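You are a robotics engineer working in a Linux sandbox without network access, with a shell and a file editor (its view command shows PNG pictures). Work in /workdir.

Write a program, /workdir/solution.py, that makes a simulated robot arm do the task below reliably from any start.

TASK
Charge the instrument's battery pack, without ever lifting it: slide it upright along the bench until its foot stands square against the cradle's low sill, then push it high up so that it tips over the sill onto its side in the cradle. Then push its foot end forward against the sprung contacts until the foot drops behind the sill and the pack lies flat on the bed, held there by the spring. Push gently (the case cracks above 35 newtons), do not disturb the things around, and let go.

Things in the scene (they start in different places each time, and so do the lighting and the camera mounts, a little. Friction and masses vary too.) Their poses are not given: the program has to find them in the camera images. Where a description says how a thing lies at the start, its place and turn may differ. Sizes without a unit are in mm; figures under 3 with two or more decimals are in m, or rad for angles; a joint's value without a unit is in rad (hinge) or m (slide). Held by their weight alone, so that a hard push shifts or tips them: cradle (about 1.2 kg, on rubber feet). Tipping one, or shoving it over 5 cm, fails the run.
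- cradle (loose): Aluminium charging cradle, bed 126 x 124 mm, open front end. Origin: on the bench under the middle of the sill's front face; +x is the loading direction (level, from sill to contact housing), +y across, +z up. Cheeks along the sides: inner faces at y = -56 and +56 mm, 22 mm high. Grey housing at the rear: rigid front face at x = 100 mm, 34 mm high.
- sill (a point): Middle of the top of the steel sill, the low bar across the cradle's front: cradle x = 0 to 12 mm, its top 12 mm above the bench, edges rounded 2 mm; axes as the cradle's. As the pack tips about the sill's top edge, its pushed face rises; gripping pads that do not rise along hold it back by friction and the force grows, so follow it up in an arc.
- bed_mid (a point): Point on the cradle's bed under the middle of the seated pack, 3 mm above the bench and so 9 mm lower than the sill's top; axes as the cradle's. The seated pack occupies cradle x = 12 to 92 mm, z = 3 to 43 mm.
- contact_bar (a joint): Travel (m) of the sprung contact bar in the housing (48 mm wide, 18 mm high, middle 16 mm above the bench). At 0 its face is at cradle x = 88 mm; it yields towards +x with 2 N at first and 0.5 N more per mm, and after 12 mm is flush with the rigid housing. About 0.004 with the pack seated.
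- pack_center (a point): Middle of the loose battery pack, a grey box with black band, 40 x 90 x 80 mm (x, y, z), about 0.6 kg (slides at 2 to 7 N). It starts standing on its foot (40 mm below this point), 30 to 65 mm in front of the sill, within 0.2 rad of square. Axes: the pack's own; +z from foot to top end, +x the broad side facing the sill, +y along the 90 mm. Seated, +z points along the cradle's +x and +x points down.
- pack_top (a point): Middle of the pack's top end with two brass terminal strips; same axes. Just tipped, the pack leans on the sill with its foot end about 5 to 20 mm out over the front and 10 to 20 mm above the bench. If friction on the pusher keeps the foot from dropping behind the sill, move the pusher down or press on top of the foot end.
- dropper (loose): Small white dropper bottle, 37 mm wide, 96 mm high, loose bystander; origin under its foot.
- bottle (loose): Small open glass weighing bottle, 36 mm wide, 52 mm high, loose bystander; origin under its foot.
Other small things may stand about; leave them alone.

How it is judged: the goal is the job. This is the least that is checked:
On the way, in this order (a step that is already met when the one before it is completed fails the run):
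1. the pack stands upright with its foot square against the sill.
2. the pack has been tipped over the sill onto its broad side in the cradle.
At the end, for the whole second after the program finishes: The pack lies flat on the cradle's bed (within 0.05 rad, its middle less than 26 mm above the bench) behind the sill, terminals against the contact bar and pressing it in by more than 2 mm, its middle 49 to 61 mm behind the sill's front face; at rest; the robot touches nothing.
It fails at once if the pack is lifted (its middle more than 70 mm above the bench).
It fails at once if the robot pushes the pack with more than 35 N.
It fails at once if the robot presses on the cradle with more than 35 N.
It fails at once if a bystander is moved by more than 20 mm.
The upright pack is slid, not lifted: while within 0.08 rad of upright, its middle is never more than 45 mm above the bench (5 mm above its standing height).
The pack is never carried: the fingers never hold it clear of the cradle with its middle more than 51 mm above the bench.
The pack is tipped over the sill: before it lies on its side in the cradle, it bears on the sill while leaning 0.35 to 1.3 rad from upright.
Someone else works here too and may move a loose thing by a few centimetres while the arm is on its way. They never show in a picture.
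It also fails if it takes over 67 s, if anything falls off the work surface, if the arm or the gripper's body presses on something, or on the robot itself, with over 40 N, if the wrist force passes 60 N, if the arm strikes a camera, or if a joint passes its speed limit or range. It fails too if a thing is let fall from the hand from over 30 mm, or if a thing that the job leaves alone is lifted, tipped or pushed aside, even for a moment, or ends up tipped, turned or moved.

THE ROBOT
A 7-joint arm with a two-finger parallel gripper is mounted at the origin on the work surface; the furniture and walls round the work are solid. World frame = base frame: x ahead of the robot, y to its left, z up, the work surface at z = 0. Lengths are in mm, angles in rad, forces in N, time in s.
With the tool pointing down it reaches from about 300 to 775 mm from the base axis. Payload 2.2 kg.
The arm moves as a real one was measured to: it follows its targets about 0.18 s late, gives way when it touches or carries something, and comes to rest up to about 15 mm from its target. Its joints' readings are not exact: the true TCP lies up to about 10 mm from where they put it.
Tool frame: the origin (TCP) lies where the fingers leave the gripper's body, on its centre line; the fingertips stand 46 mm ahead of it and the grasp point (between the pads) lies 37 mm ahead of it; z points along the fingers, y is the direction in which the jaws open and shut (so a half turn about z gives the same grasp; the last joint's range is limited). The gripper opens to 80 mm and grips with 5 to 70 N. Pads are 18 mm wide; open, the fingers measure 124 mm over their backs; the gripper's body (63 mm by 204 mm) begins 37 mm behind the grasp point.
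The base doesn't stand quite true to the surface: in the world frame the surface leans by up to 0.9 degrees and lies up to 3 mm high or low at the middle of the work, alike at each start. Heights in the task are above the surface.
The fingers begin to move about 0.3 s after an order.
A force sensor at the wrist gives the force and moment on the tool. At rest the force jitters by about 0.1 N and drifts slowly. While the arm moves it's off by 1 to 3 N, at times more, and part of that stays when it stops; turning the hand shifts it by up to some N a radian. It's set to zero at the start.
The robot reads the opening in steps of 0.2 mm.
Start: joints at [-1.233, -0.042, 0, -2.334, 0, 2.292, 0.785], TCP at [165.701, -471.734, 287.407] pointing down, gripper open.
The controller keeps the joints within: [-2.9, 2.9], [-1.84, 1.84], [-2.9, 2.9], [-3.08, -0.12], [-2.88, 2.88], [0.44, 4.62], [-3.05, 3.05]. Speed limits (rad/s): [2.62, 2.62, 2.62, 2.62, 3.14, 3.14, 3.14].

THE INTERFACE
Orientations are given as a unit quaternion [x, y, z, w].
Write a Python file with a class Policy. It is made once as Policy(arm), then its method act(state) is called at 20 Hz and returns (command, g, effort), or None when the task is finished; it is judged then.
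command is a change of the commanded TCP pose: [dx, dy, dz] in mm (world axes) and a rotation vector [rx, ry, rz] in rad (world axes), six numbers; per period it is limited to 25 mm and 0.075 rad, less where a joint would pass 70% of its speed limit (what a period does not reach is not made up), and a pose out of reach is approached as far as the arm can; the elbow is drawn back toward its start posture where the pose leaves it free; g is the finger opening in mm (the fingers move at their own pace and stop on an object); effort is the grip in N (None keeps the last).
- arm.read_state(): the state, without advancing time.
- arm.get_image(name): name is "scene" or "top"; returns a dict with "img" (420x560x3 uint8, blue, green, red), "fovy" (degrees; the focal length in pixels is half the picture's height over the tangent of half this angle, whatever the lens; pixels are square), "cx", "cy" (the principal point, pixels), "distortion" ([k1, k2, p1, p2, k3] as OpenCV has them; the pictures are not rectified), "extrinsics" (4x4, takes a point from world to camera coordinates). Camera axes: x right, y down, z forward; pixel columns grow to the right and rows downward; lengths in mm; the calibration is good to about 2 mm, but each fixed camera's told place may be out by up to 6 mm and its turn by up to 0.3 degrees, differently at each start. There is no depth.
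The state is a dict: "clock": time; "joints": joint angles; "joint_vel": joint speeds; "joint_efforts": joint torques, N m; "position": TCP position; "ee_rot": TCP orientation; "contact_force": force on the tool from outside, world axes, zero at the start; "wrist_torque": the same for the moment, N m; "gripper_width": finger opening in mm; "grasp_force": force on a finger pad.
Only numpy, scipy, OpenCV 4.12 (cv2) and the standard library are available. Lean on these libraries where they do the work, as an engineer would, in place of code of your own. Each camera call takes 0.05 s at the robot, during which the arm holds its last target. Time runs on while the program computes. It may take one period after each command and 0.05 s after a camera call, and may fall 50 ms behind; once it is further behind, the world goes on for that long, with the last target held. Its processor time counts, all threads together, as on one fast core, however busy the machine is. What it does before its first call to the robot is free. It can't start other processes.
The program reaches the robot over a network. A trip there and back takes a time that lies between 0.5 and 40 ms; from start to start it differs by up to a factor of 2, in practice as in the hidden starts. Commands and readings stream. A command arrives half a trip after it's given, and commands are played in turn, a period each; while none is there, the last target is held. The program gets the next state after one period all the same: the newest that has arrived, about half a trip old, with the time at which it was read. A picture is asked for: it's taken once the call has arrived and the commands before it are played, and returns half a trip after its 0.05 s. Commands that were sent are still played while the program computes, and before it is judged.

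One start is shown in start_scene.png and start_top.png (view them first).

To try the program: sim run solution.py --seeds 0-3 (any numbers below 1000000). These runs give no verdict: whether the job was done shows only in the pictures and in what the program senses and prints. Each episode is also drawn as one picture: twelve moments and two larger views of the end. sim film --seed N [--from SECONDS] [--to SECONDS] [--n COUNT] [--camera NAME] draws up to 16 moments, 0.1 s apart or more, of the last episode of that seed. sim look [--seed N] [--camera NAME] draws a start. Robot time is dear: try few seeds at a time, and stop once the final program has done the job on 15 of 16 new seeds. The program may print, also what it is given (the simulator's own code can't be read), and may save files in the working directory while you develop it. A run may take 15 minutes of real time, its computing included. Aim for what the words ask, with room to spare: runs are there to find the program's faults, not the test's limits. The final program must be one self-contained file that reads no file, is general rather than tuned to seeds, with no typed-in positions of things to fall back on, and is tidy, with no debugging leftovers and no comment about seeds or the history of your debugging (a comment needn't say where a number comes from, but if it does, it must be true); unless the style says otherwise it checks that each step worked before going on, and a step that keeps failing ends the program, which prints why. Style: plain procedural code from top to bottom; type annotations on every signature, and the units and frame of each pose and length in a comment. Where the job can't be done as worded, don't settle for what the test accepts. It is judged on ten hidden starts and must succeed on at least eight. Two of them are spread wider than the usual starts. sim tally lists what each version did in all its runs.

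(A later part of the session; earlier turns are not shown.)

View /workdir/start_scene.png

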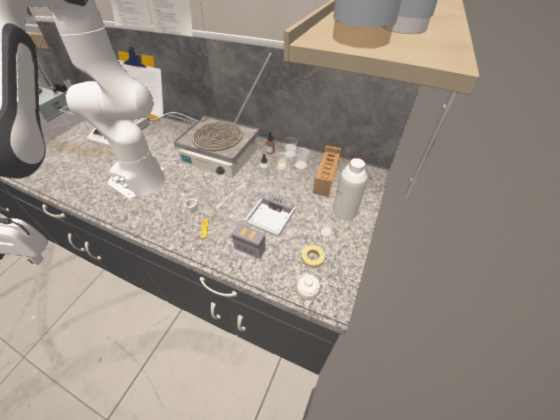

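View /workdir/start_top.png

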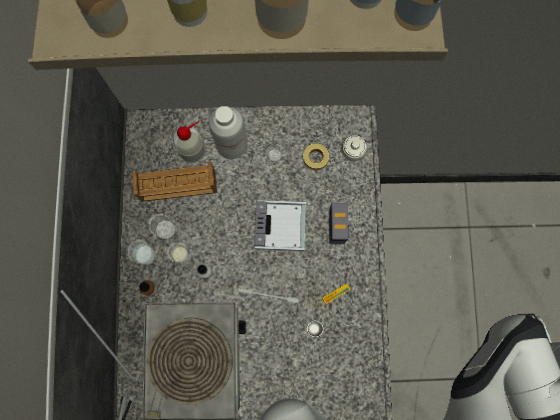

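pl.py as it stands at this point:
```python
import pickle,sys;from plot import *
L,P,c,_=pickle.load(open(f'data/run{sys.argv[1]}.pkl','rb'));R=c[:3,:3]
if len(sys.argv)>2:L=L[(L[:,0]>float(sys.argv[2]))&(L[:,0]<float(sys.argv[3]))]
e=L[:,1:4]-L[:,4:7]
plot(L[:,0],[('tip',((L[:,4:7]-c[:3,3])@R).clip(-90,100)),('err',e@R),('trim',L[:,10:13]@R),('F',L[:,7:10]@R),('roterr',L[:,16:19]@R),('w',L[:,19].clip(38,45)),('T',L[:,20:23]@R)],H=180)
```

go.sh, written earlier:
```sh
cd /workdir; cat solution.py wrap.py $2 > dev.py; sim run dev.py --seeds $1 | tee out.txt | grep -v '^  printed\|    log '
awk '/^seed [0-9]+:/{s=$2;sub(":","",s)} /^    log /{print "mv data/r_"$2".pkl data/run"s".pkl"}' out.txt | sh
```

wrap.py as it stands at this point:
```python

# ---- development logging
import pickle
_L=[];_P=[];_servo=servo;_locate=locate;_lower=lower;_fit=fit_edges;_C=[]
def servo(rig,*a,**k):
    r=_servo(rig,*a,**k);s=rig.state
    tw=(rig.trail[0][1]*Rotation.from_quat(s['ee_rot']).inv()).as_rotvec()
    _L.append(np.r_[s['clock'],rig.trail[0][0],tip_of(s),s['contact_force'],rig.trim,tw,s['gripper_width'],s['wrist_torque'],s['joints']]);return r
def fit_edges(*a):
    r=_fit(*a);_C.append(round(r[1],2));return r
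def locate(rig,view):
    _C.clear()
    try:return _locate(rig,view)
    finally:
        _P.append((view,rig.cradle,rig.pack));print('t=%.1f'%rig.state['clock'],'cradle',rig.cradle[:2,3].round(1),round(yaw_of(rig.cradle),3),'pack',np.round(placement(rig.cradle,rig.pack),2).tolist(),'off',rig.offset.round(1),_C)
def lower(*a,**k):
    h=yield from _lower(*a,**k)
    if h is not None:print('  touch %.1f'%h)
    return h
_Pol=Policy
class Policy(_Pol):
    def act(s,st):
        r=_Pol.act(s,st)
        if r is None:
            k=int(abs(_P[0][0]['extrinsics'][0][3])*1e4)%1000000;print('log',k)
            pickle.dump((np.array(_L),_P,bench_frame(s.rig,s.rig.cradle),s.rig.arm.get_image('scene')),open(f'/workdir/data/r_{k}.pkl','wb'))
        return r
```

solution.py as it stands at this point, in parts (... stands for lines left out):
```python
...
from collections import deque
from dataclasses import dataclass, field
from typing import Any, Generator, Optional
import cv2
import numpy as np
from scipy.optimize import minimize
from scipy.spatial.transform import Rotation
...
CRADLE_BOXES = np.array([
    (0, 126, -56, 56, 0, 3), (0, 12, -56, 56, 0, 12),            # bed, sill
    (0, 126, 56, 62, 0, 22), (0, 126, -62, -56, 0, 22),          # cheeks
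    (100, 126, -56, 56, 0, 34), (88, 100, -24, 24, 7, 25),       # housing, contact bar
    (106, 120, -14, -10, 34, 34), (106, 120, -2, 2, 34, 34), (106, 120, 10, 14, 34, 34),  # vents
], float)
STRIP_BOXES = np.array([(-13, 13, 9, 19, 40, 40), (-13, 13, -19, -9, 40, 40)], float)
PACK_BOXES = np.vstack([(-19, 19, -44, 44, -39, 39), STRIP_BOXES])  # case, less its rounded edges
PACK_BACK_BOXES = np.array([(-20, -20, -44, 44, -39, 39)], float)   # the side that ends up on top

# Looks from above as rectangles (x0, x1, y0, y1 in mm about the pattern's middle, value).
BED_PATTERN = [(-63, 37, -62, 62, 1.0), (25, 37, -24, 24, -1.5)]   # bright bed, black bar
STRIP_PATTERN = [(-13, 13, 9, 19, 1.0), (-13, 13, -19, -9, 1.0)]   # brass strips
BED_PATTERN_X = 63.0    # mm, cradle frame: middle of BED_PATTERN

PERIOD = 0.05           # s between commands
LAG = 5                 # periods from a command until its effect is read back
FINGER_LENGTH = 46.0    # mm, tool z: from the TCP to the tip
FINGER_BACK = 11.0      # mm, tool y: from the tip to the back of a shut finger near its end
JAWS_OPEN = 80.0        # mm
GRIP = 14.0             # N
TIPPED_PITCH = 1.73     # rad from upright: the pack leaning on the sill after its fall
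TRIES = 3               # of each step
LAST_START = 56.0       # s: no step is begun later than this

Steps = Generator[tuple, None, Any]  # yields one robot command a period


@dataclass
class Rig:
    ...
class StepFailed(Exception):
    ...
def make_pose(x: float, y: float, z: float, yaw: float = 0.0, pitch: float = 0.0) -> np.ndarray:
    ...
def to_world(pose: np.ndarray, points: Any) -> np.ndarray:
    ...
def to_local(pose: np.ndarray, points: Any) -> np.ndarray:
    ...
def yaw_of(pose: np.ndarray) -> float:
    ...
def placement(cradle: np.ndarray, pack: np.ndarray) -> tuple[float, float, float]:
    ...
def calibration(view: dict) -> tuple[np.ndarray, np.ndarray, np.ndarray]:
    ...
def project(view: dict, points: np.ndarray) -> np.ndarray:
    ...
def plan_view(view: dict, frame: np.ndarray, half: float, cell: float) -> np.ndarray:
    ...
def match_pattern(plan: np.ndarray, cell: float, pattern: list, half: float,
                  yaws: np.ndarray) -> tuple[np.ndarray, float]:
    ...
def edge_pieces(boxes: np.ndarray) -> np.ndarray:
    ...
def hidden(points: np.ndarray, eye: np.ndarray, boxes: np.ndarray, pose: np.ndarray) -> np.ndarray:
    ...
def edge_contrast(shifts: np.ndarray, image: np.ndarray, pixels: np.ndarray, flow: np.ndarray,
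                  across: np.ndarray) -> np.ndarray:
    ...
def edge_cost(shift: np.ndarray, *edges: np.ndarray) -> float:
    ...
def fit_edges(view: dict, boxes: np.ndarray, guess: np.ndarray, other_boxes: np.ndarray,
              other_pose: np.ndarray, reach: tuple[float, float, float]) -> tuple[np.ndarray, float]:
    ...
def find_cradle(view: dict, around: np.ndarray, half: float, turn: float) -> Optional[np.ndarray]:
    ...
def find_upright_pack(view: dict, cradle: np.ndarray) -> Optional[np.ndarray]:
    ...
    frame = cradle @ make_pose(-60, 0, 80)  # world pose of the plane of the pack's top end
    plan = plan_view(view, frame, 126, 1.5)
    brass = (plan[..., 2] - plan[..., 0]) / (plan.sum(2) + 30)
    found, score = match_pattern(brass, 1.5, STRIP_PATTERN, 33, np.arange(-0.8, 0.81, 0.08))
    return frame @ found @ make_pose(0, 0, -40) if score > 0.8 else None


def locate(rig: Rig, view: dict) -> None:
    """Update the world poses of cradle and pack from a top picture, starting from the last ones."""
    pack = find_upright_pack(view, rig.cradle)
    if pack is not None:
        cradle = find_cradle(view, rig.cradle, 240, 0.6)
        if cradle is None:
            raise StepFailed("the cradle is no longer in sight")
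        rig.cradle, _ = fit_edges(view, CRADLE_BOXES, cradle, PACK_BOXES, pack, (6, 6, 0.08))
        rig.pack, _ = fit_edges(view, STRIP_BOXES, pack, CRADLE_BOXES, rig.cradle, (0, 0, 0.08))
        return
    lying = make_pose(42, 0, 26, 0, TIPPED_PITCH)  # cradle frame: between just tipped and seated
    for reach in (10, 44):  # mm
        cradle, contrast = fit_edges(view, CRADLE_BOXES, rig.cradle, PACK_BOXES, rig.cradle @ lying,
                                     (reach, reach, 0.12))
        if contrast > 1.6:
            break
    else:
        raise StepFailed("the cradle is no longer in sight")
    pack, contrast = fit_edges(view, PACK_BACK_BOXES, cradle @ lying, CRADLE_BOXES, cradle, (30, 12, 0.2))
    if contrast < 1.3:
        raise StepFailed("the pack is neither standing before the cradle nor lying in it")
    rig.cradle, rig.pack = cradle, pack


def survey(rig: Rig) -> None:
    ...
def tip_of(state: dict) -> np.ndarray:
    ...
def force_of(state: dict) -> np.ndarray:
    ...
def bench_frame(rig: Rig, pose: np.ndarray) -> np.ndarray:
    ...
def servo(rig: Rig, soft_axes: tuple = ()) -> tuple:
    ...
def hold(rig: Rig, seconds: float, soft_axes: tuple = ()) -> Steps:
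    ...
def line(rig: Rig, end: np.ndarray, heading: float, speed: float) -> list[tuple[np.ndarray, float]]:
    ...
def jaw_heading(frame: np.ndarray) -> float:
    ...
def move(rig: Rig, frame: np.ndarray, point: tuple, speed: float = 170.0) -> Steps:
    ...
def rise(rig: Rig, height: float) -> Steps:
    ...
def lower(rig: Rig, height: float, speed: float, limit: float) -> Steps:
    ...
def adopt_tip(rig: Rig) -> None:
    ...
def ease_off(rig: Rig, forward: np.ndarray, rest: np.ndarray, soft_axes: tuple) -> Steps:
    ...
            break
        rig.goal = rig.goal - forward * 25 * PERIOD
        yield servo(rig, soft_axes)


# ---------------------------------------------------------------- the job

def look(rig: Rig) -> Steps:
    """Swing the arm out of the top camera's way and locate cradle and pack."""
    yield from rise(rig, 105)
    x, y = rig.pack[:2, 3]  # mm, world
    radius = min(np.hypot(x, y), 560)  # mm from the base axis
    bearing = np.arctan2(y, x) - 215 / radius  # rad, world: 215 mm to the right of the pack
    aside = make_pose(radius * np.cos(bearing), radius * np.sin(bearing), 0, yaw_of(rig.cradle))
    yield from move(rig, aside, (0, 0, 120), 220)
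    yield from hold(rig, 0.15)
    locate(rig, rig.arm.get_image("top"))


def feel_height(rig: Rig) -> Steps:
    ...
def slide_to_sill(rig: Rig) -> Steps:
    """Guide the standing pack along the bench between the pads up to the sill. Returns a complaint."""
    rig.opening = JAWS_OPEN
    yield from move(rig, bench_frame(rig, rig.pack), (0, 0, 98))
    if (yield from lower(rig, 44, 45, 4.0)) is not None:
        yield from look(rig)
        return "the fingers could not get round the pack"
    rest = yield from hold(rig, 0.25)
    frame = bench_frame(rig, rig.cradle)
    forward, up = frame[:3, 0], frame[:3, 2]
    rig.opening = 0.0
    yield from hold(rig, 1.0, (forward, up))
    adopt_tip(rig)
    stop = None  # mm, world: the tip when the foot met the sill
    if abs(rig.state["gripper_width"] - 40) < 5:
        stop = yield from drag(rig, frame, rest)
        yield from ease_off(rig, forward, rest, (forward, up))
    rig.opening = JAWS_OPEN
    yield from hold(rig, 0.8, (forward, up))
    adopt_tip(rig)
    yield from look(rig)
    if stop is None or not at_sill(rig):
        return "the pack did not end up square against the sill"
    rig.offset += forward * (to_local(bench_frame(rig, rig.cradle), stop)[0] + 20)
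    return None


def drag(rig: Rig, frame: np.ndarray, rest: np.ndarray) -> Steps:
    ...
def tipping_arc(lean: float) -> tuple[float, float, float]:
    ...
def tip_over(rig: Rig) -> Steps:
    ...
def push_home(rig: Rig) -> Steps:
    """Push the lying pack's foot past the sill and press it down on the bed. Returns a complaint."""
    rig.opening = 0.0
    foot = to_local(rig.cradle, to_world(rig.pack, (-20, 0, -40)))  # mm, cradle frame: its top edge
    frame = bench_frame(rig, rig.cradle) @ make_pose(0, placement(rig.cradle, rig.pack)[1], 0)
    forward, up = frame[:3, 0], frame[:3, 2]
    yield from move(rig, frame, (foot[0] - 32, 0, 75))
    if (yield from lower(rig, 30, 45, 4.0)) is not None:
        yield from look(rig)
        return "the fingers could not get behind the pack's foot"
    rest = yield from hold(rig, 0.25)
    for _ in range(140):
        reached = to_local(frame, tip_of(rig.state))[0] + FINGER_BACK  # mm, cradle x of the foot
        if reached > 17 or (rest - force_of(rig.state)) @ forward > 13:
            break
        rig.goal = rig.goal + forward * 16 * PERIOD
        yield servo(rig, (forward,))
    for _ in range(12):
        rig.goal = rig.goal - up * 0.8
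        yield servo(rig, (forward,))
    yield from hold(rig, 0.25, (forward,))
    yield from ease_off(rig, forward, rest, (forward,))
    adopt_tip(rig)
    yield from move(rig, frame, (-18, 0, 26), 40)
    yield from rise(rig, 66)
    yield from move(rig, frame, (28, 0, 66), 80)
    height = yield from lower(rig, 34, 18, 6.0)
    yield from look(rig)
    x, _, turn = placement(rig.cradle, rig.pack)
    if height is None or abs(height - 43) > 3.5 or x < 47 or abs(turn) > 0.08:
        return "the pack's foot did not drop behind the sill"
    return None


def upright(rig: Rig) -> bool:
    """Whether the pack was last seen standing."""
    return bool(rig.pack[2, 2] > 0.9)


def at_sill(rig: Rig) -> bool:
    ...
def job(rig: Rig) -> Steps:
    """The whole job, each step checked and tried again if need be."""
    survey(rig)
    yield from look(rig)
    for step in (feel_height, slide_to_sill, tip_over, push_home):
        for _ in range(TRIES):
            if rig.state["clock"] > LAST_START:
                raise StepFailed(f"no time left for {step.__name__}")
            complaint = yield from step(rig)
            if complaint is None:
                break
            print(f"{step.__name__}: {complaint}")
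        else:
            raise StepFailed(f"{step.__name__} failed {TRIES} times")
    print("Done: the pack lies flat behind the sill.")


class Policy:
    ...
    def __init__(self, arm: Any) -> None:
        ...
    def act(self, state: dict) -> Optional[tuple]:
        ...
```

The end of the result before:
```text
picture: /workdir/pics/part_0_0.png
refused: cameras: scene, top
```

```bash
cd /workdir; echo 'TRIES=1' > one.py; sed -i "s/        if r is None:/        if r is None or 66.4<st['clock']<66.46:/" wrap.py; sh go.sh 1 one.py; python3 pl.py 1 8 70
cat > vw.py <<'E'
import pickle,sys
from solution import *
O=[]
for s in sys.argv[1:]:
    L,P,c,sc=pickle.load(open(f'data/run{s}.pkl','rb'));row=[]
    for v,c,p in P[-3:]+[(sc,)+P[-1][1:]]:
        a=plan_view(v,c@make_pose(40,0,43),100,.5).astype(np.uint8)
        for k in range(0,401,40): a[k,::8]=(0,0,255);a[::8,k]=(0,0,255)
        row.append(a)
    O.append(np.hstack(row))
cv2.imwrite('z2.png',np.vstack(O))
E
python3 vw.py 1
```

View /workdir/z.png

View /workdir/z2.png

```text
seed 1: ran (43.22 s, 0.91 s of it while the program computed)
  peaks (forces smoothed over 0.04 s; joint_speed as a share of its limit): {'wrist_N': 10.24, 'joint_speed': 0.27}
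    t=0.0 cradle [502.5 131.7] 1.766 pack [-74.93, -0.1, -0.04] off [0. 0. 0.] [2.21, 2.23]
    t=2.7 cradle [502.5 131.8] 1.766 pack [-74.93, -0.02, -0.03] off [ 4.4 -5.1  0. ] [2.2, 2.25]
      touch 81.9
    t=7.5 cradle [502.6 131.7] 1.766 pack [-74.86, -0.16, -0.04] off [ 4.4 -5.1  1.9] [2.2, 2.24]
    t=18.1 cradle [502.4 132. ] 1.765 pack [-22.33, 1.57, -0.02] off [ 4.4 -5.1  1.9] [2.17, 2.17]
    t=26.3 cradle [502.5 132.1] 1.767 pack [21.97, 1.73, -0.0] off [  6.1 -13.8   1.9] [1.88, 2.14]
      touch 43.2
    t=40.9 cradle [502.5 132.1] 1.767 pack [21.97, 1.73, -0.0] off [  6.1 -13.8   1.9] [1.53, 1.53]
    Stopped: the cradle is no longer in sight.
seed 1 drawn, picture: /workdir/pics/film_15_1.png
1 run
```

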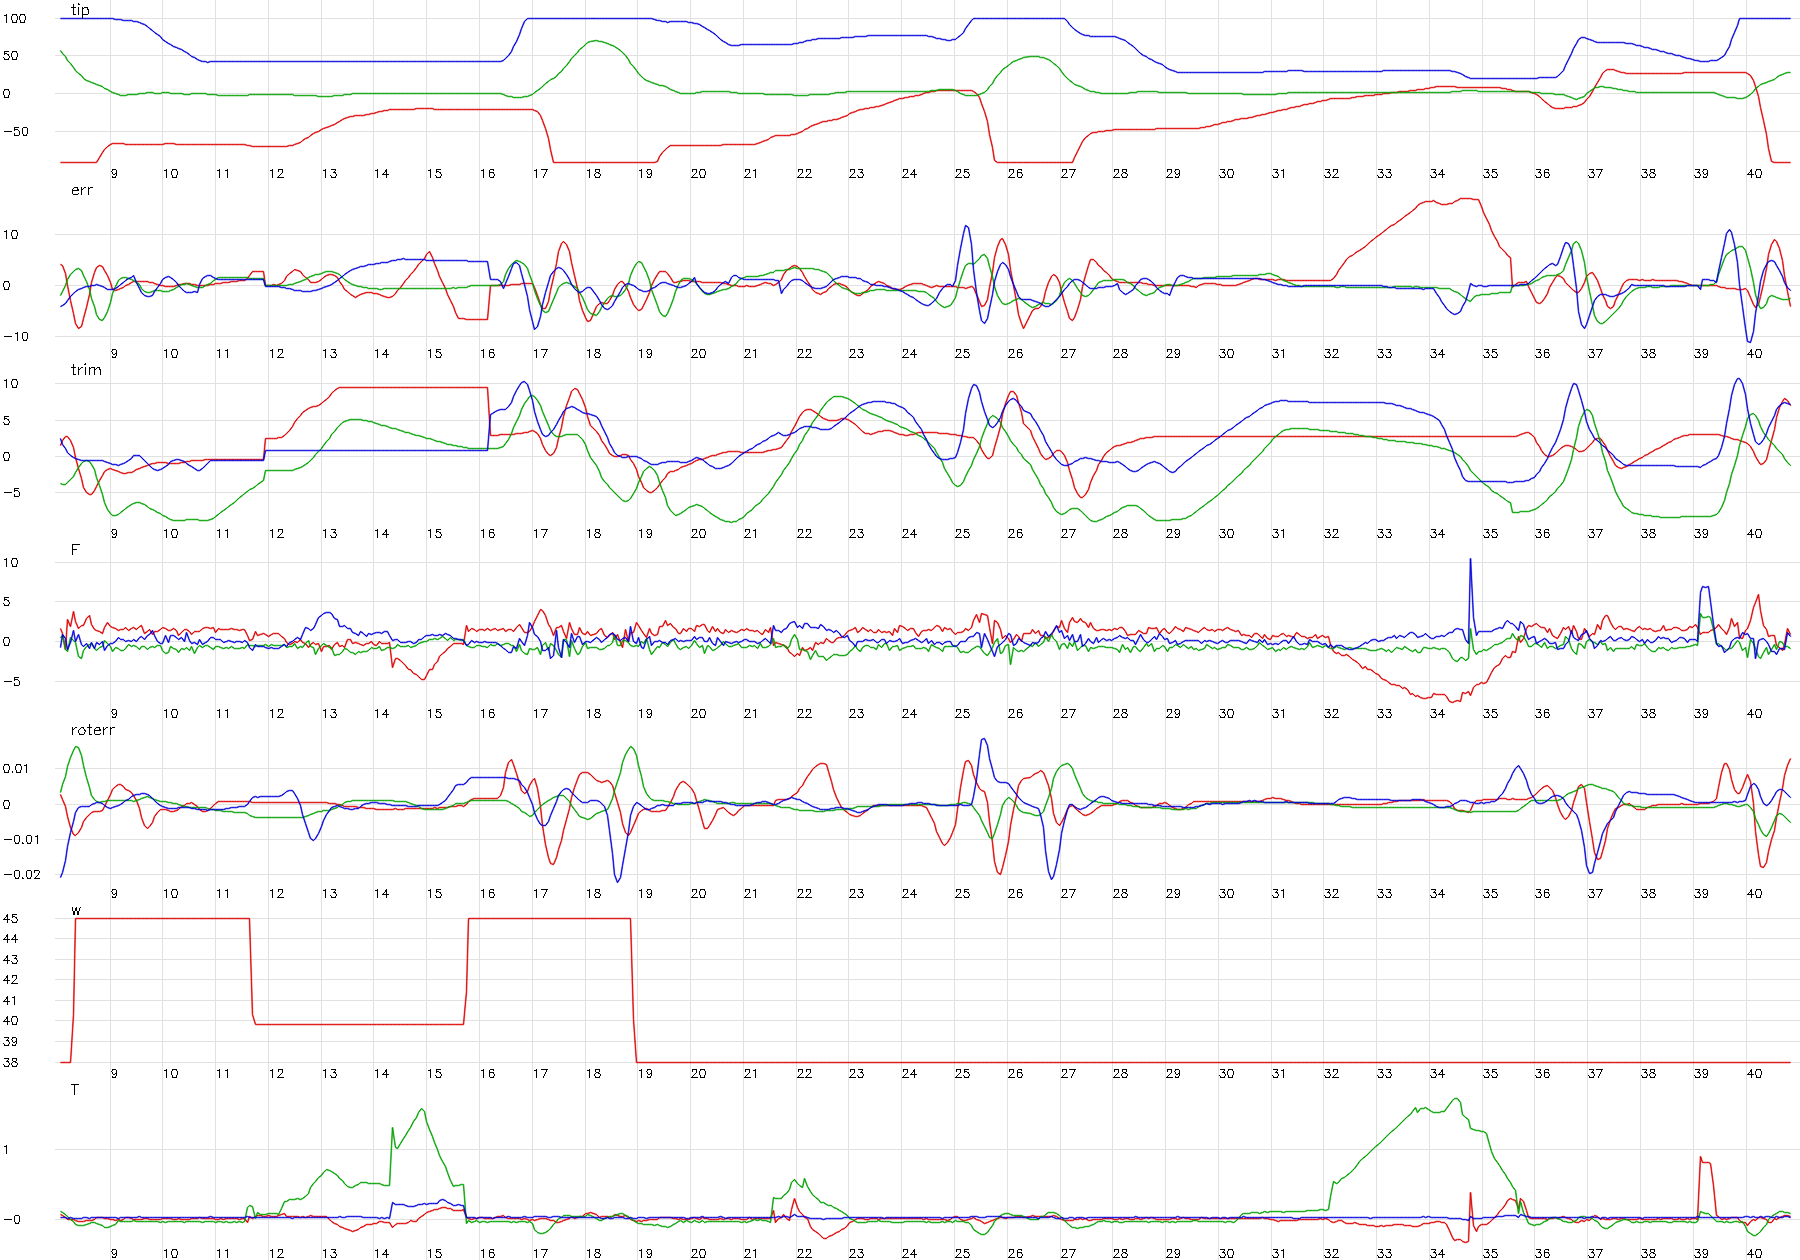

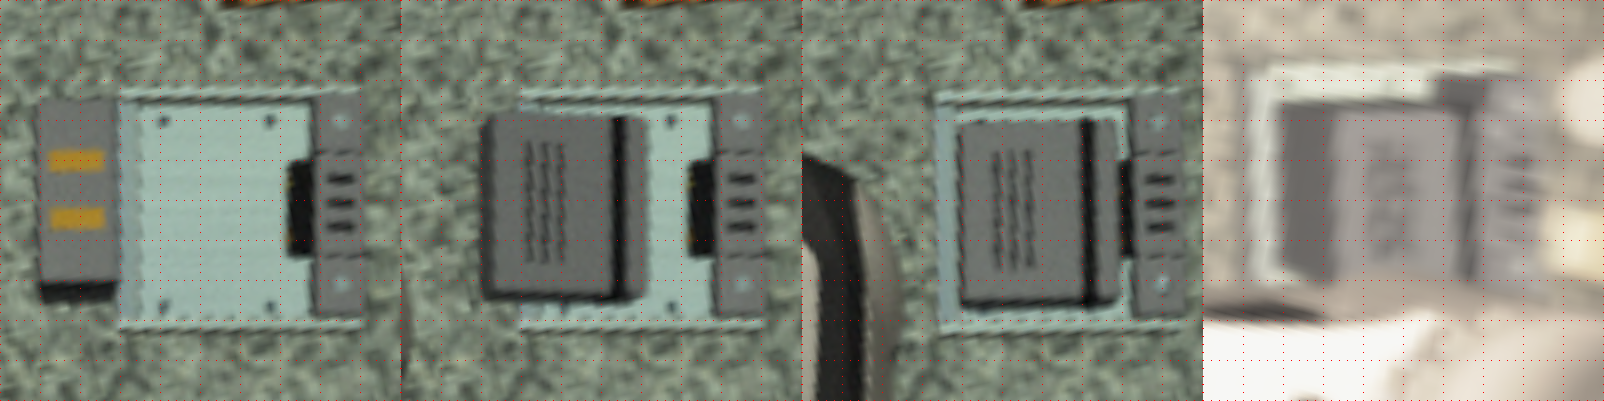

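```bash
cd /workdir; python3 - <<'E'
s=open('solution.py').read()
def rep(a,b):
    global s
    assert s.count(a)==1,a
    s=s.replace(a,b)
def between(a,b,new):
    global s
    i=s.index(a);j=s.index(b,i);s=s[:i]+new+s[j:]
between('PACK_BACK_BOXES =','\n# Looks','''PACK_BACK_BOXES = np.array([                                     # the side that ends up on top
    (-20, -20, -44, 44, -39, 39), (-20, -20, -44, 44, 22, 28),   # outline, black band
    (-20, -20, -30, 30, -22, -18), (-20, -20, -30, 30, -14, -10), (-20, -20, -30, 30, -6, -2),  # ribs
], float)
''')
between('FINGER_BACK =','JAWS_OPEN','''FINGER_BACK = 12.0      # mm, tool y: from the tip to the back of a shut finger at its end
FINGER_TAPER = 0.25     # mm that the back stands further out for each mm up the finger
''')
between('TIPPED_PITCH =','TRIES','''TIPPED = (30, 0, 29, 0, 1.74)       # the pack leaning on the sill: x, y, z (mm), turn, lean (rad)
SEATED = (52, 0, 23, 0, np.pi / 2)  # the pack flat on the bed, likewise; both in the cradle frame
''')
rep('LAST_START = 56.0 ','LAST_START = 53.0 ')
rep('''def locate(rig: Rig, view: dict) -> None:
    """Update the world poses of cradle and pack from a top picture, starting from the last ones."""''','''def locate(rig: Rig, view: dict, lying: tuple = TIPPED) -> None:
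    """Update the world poses of cradle and pack from a top picture, starting from the last ones.

    A pack that is not standing is looked for near `lying` (TIPPED or SEATED).
    """''')
between('    lying = make_pose(42','    if contrast < 1.3','''    guess = make_pose(*lying)  # cradle frame
    cradle, contrast = fit_edges(view, CRADLE_BOXES, rig.cradle, PACK_BOXES, rig.cradle @ guess,
                                 (40, 40, 0.12))
    if contrast < 1.3:
        raise StepFailed("the cradle is no longer in sight")
    pack, contrast = fit_edges(view, PACK_BACK_BOXES, cradle @ guess, CRADLE_BOXES, cradle, (26, 12, 0.2))
''')
rep('''def look(rig: Rig) -> Steps:
    """Swing the arm out of the top camera's way and locate cradle and pack."""''','''def look(rig: Rig, lying: tuple = TIPPED) -> Steps:
    """Swing the arm out of the top camera's way and locate cradle and pack (see locate)."""''')
rep('215 / radius  # rad, world: 215 mm','230 / radius  # rad, world: 230 mm')
rep('locate(rig, rig.arm.get_image("top"))','locate(rig, rig.arm.get_image("top"), lying)')
rep('''    rest = yield from hold(rig, 0.25)
    frame = bench_frame(rig, rig.cradle)
''','''    rest = yield from hold(rig, 0.25)
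    rest_twist = rig.state["wrist_torque"][2]  # N m about world z
    frame = bench_frame(rig, rig.cradle)
''')
rep('''        yield from ease_off(rig, forward, rest, (forward, up))
''','''    if stop is not None:
        for _ in range(14):  # turn with the moment, so that both ends of the foot touch the sill
            rig.heading += 0.012 * np.clip(rig.state["wrist_torque"][2] - rest_twist, -0.25, 0.25)
            yield servo(rig, (forward, up))
        stop = tip_of(rig.state)
    yield from ease_off(rig, forward, rest, (forward, up))
''')
between('    if (yield from lower(rig, 30, 45, 4.0))','def upright','''    if (yield from lower(rig, 34, 45, 4.0)) is not None:
        yield from look(rig)
        return "the fingers could not get behind the pack's foot"
    rest = yield from hold(rig, 0.25)
    for _ in range(140):
        x, _, z = to_local(frame, tip_of(rig.state))  # mm, cradle frame
        # The foot clears the sill when its top edge, 52 mm high, is at cradle x = 16.5 mm.
        cleared = x + FINGER_BACK + FINGER_TAPER * (52 - z) > 16.5
        if cleared or (rest - force_of(rig.state)) @ forward > 14:
            break
        rig.goal = rig.goal + forward * 16 * PERIOD
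        yield servo(rig, (forward,))
    for _ in range(20):  # take the foot down with the finger
        if force_of(rig.state)[2] - rest[2] > 6:
            break
        rig.goal = rig.goal - up * 10 * PERIOD
        yield servo(rig, (forward,))
    yield from hold(rig, 0.25, (forward, up))
    yield from ease_off(rig, forward, rest, (forward, up))
    adopt_tip(rig)
    yield from move(rig, frame, (-20, 0, 28), 40)
    yield from rise(rig, 66)
    yield from move(rig, frame, (28, 0, 66), 80)
    height = yield from lower(rig, 34, 18, 5.0)  # mm above the bench: the top of the foot end
    flat = height is not None and abs(height - 43) < 2.5
    yield from look(rig, SEATED if flat else TIPPED)
    x, _, turn = placement(rig.cradle, rig.pack)  # mm, rad; cradle frame
    if not flat or abs(x - SEATED[0]) > 4 or abs(turn) > 0.08:
        return "the pack's foot did not drop behind the sill"
    return None


''')
between('    for step in (feel_height','    print("Done','''    steps = [feel_height, slide_to_sill, tip_over, push_home]
    failed = []
    while steps:
        step = steps[0]
        if rig.state["clock"] > LAST_START:
            raise StepFailed(f"no time left for {step.__name__}")
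        if step is not push_home and not upright(rig):
            raise StepFailed("the pack fell over before it was pushed")
        complaint = yield from step(rig)
        if complaint is None:
            steps.pop(0)
            continue
        print(f"{step.__name__}: {complaint}")
        failed.append(step)
        if failed.count(step) == TRIES:
            raise StepFailed(f"{step.__name__} failed {TRIES} times: {complaint}")
        if step is tip_over and not at_sill(rig):
            steps.insert(0, slide_to_sill)
''')
open('solution.py','w').write(s)
w=open('wrap.py').read().replace('def locate(rig,view):','def locate(rig,view,*a):').replace('_locate(rig,view)','_locate(rig,view,*a)')
open('wrap.py','w').write(w)
E
cat > vw.py <<'E'
import pickle,sys
from solution import *
O=[]
for s in sys.argv[1:]:
    L,P,c,sc=pickle.load(open(f'data/run{s}.pkl','rb'));row=[]
    for v,c,p in P[-3:]:
        S=5;R=40;m=project(v,to_world(c,[(40,0,20)]))[0].astype(int)
        im=cv2.resize(v['img'][m[1]-R:m[1]+R,m[0]-R:m[0]+R],None,fx=S,fy=S,interpolation=cv2.INTER_CUBIC)
        for b,q in((CRADLE_BOXES[6:],c),(STRIP_BOXES if p[2,2]>.9 else PACK_BACK_BOXES[:2],p)):
            for u in project(v,to_world(q,edge_pieces(b).reshape(-1,3))):cv2.circle(im,tuple(((u-m+R+.5)*S).astype(int)),1,(0,0,255),-1)
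        row.append(im)
    m=project(sc,to_world(c,[(40,0,20)]))[0].astype(int)
    row.append(cv2.resize(sc['img'][m[1]-R:m[1]+R,m[0]-R:m[0]+R],None,fx=S,fy=S,interpolation=cv2.INTER_CUBIC))
    O.append(np.hstack(row))
cv2.imwrite('z2.png',np.vstack(O))
E
sh go.sh 2-4; python3 pl.py 2 8 70; python3 vw.py 2 3 4
```

View /workdir/z.png

View /workdir/z2.png

```text
seed 2: ran (43.23 s, 0.53 s of it while the program computed)
  peaks (forces smoothed over 0.04 s; joint_speed as a share of its limit): {'wrist_N': 7.97, 'joint_speed': 0.31}
    t=0.0 cradle [546.  -21.8] 1.162 pack [-65.71, 1.87, -0.17] off [0. 0. 0.] [2.09, 2.29]
    t=2.2 cradle [545.9 -21.5] 1.164 pack [-66.01, 1.76, -0.17] off [-3.2  0.6  0. ] [2.08, 2.26]
      touch 81.8
    t=7.1 cradle [545.8 -21.6] 1.164 pack [-65.97, 1.68, -0.18] off [-3.2  0.6  1.8] [2.08, 2.33]
    t=18.7 cradle [546.1 -21.4] 1.159 pack [-22.5, -0.53, 0.04] off [-3.2  0.6  1.8] [2.18, 2.24]
    t=27.0 cradle [545.7 -21.4] 1.158 pack [18.05, -1.54, 0.0] off [-6.4 -6.7  1.8] [2.13, 1.92]
      touch 43.9
    t=41.6 cradle [546.3 -20.9] 1.16 pack [48.6, -2.27, 0.01] off [-6.4 -6.7  1.8] [1.79, 1.97]
    Done: the pack lies flat behind the sill.
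seed 3: ran (44.65 s, 0.65 s of it while the program computed)
  peaks (forces smoothed over 0.04 s; joint_speed as a share of its limit): {'wrist_N': 10.4, 'joint_speed': 0.33}
    t=0.0 cradle [445.1 -60.8] 1.528 pack [-82.68, 2.97, -0.15] off [0. 0. 0.] [2.33, 2.09]
    t=2.1 cradle [445. -61.] 1.527 pack [-82.28, 2.82, -0.16] off [1.  1.1 0. ] [2.38, 2.1]
      touch 81.0
    t=7.1 cradle [444.9 -61. ] 1.527 pack [-82.35, 2.6, -0.15] off [1.  1.1 1. ] [2.38, 2.09]
    t=19.8 cradle [445.1 -61.1] 1.528 pack [-20.71, 2.42, -0.02] off [1.  1.1 1. ] [2.34, 2.16]
    t=28.2 cradle [444.8 -61.8] 1.525 pack [19.65, 2.58, -0.02] off [ 1.  -0.3  1. ] [2.19, 2.07]
      touch 43.3
    t=42.9 cradle [445.  -60.8] 1.528 pack [49.66, 4.29, -0.02] off [ 1.  -0.3  1. ] [1.64, 1.95]
    Done: the pack lies flat behind the sill.
seed 4: ran (44.53 s, 0.82 s of it while the program computed)
  peaks (forces smoothed over 0.04 s; joint_speed as a share of its limit): {'wrist_N': 13.59, 'joint_speed': 0.29}
    t=0.0 cradle [553.8  37.1] 1.152 pack [-65.1, -0.96, -0.12] off [0. 0. 0.] [2.07, 2.19]
    t=2.4 cradle [553.4  37.1] 1.149 pack [-64.88, -1.56, -0.13] off [ 0.2 -2.2  0. ] [2.08, 2.23]
      touch 82.0
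    t=7.4 cradle [553.6  37.1] 1.151 pack [-64.92, -1.1, -0.13] off [ 0.2 -2.2  2. ] [2.06, 2.25]
    t=19.4 cradle [553.2  36.6] 1.15 pack [-21.53, -0.57, 0.02] off [ 0.2 -2.2  2. ] [2.12, 2.14]
    t=27.7 cradle [553.2  36.6] 1.15 pack [17.05, -1.79, 0.01] off [-1.1 -5.1  2. ] [2.15, 2.09]
      touch 43.9
    t=42.7 cradle [553.9  37.5] 1.152 pack [49.08, -6.12, -0.0] off [-1.1 -5.1  2. ] [1.87, 1.79]
    Done: the pack lies flat behind the sill.
seed 2 drawn, picture: /workdir/pics/film_18_2.png
seed 3 drawn, picture: /workdir/pics/film_18_3.png
seed 4 drawn, picture: /workdir/pics/film_18_4.png
3 run
```

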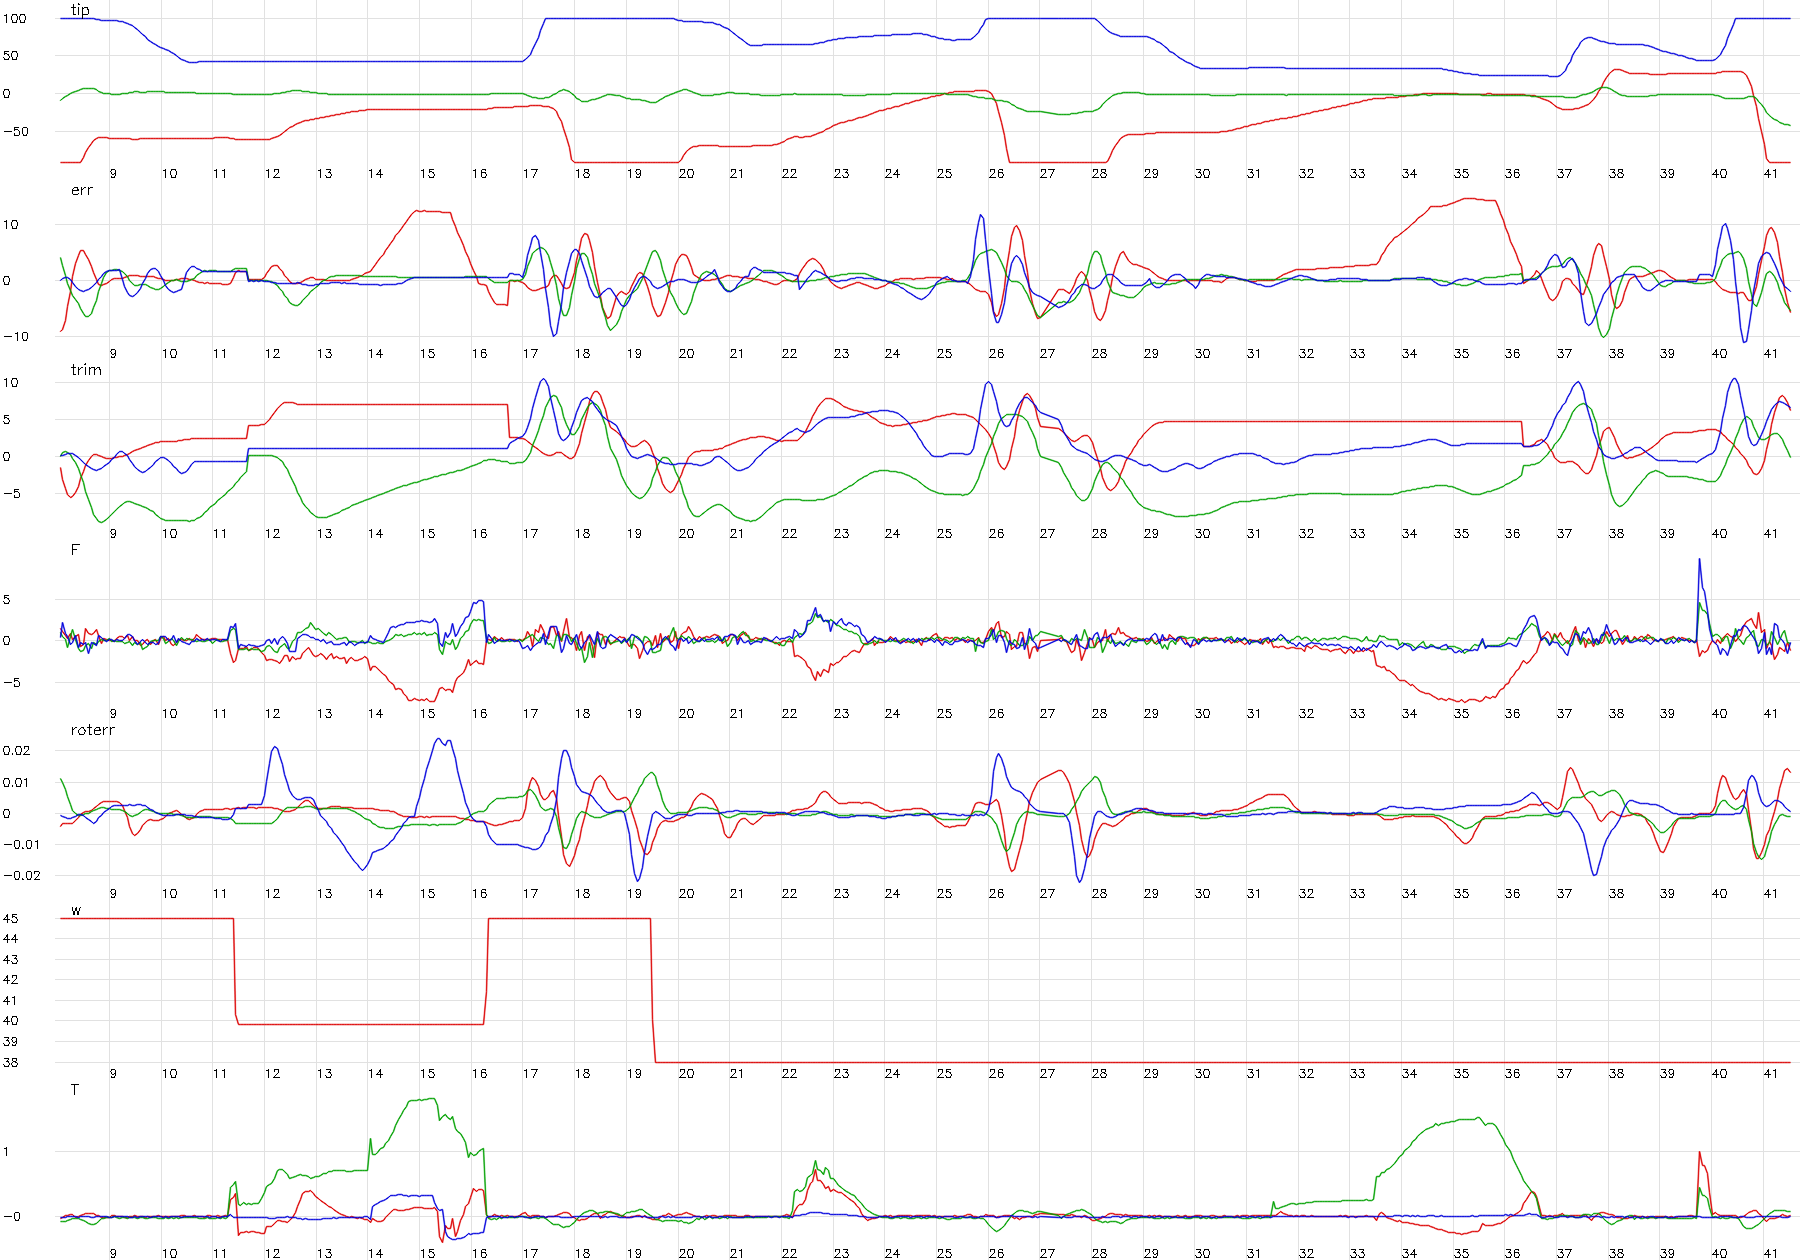

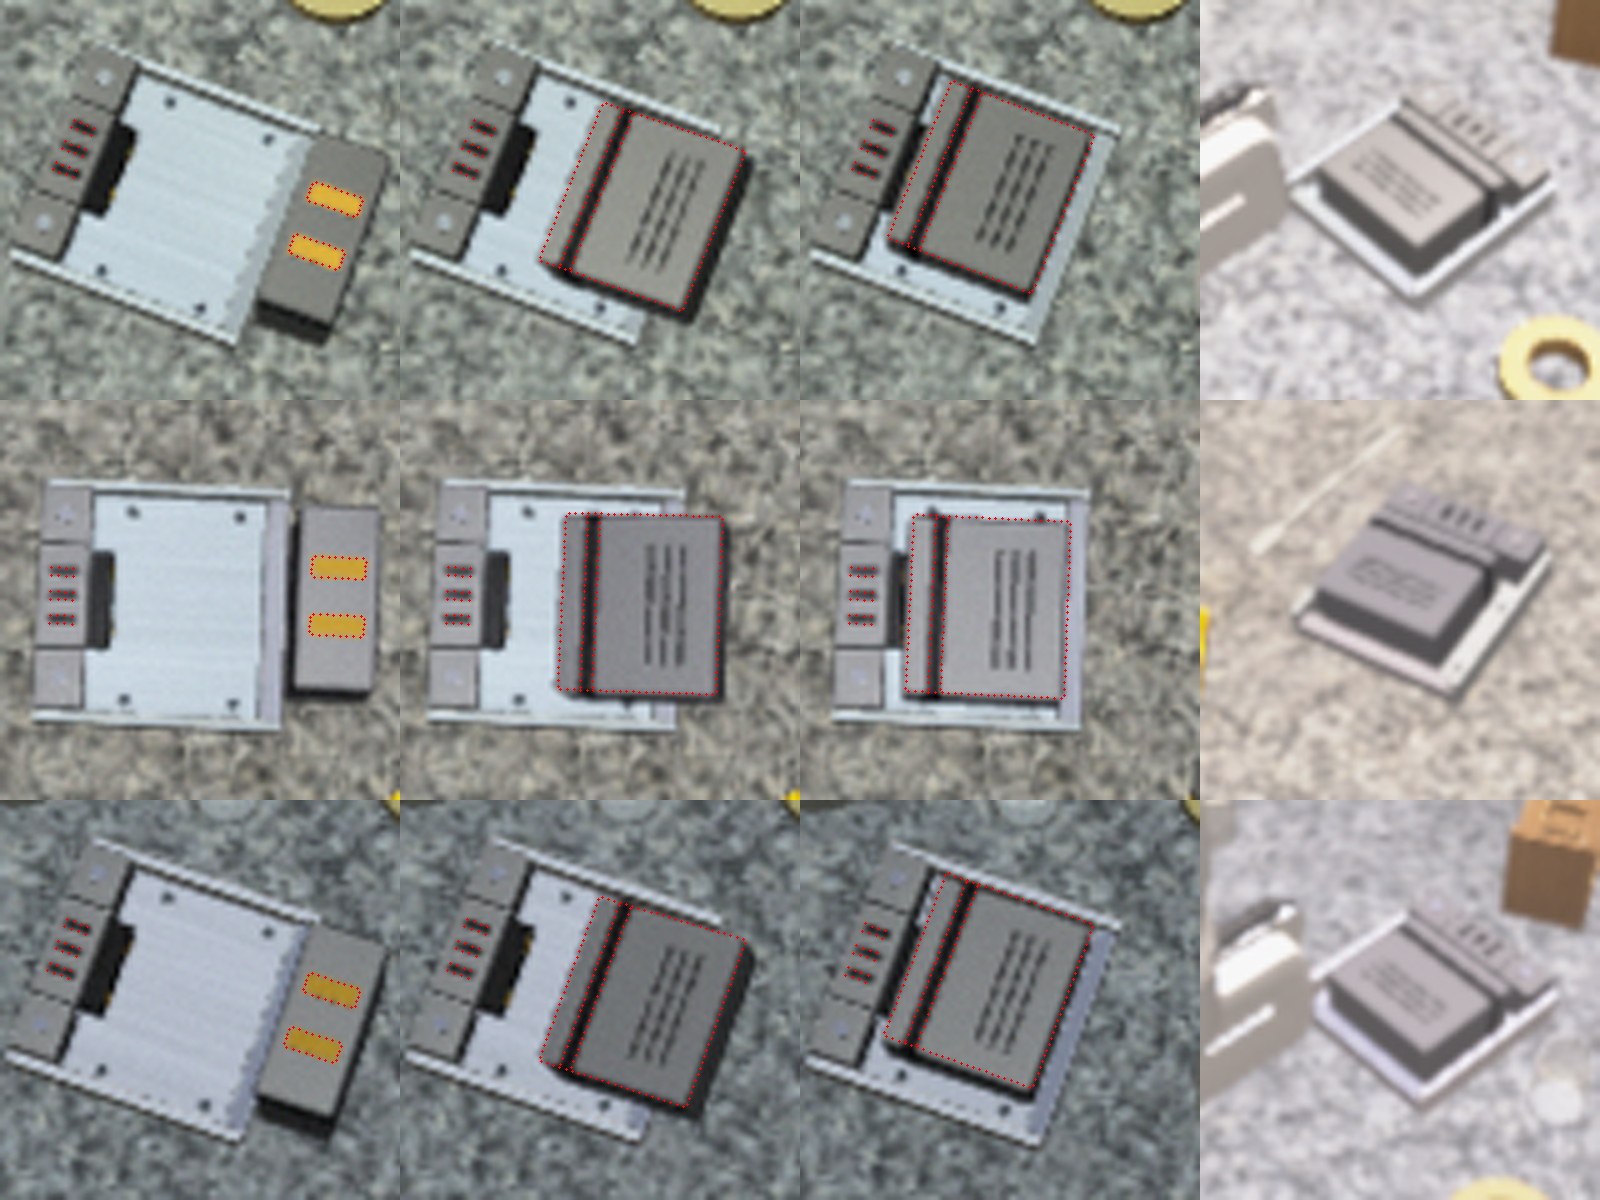

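```bash
cd /workdir; cat > an.py <<'E'
import pickle,sys
from solution import *
np.set_printoptions(precision=2,suppress=True,linewidth=220)
def fk(q):
    T=np.eye(4)
    for a,d,al,t in zip([0,0,0,82.5,-82.5,0,88],[333,0,316,0,384,0,107],np.array([0,-1,1,1,-1,1,1])*np.pi/2,q):
        A=np.eye(4);A[:3,:3]=Rotation.from_euler('x',al).as_matrix();A[0,3]=a;T=T@A@make_pose(0,0,d,t)
    return T
if __name__=='__main__':
  for s in sys.argv[1:]:
    L,P,c,sc=pickle.load(open(f'data/run{s}.pkl','rb'))
    g=L[abs(L[:,19]-39.9)<.5];g=g[g[:,0]<np.median(g[:,0])+3.3][-50::3]
    print(s,'yaw mrad',np.array([(np.arctan2(fk(q)[1,0],fk(q)[0,0])+np.pi/2-yaw_of(c))*1e3 for q in g[:,23:30]]).round());print('  Tz',g[:,22])
    for v,cr,p in P[-2:]:
        print('  parts',[to_local(cr,fit_edges(v,b,p,CRADLE_BOXES,cr,(2,0,0))[0][:3,3])[0].round(1) for b in(PACK_BACK_BOXES[:1],PACK_BACK_BOXES[1:2],PACK_BACK_BOXES[2:])])
    v,cr,p=P[0];print('  cradle parts',[to_local(cr,fit_edges(v,b,cr,CRADLE_BOXES,cr,(2,0,0))[0][:3,3])[0].round(1) for b in(CRADLE_BOXES[1:2],CRADLE_BOXES[4:5],CRADLE_BOXES[5:6],CRADLE_BOXES[6:])])
E
python3 an.py 2 3 4 | sed 's/np.float64//g'; python3 pl.py 4 10 42
```

View /workdir/z.png

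```text
2 yaw mrad [-766. -764. -770. -770. -772. -775. -779. -781. -781. -781. -780. -771. -765. -756. -745. -740. -739.]
  Tz [-0.    0.    0.15  0.23  0.3   0.33  0.32  0.32  0.32  0.32  0.22  0.11 -0.33 -0.34 -0.31 -0.26 -0.25]
  parts [(19.8), (18.3), (17.6)]
  parts [(48.4), (49.4), (48.5)]
  cradle parts [(0.6), (-0.2), (-1.3), (-1.5)]
3 yaw mrad [-781. -782. -783. -787. -789. -790. -791. -791. -793. -795. -798. -803. -804. -806. -808. -811. -812.]
  Tz [ 0.01  0.   -0.01 -0.03 -0.08 -0.11 -0.15 -0.17 -0.17 -0.15 -0.14 -0.04  0.08  0.2   0.22  0.16  0.15]
  parts [(21.4), (20.0), (19.1)]
  parts [(49.9), (50.3), (49.4)]
  cradle parts [(0.7), (-1.8), (-0.9), (-0.5)]
4 yaw mrad [-778. -780. -780. -781. -782. -783. -784. -784. -784. -783. -771. -765. -758. -749. -744. -743. -743.]
  Tz [ 0.    0.11  0.17  0.24  0.28  0.29  0.29  0.28  0.29  0.12  0.07 -0.35 -0.36 -0.33 -0.26 -0.24 -0.23]
  parts [(18.0), (17.0), (16.8)]
  parts [(51.5), (49.3), (48.5)]
  cradle parts [(0.2), (-2.3), (-2.2), (-2.0)]
```

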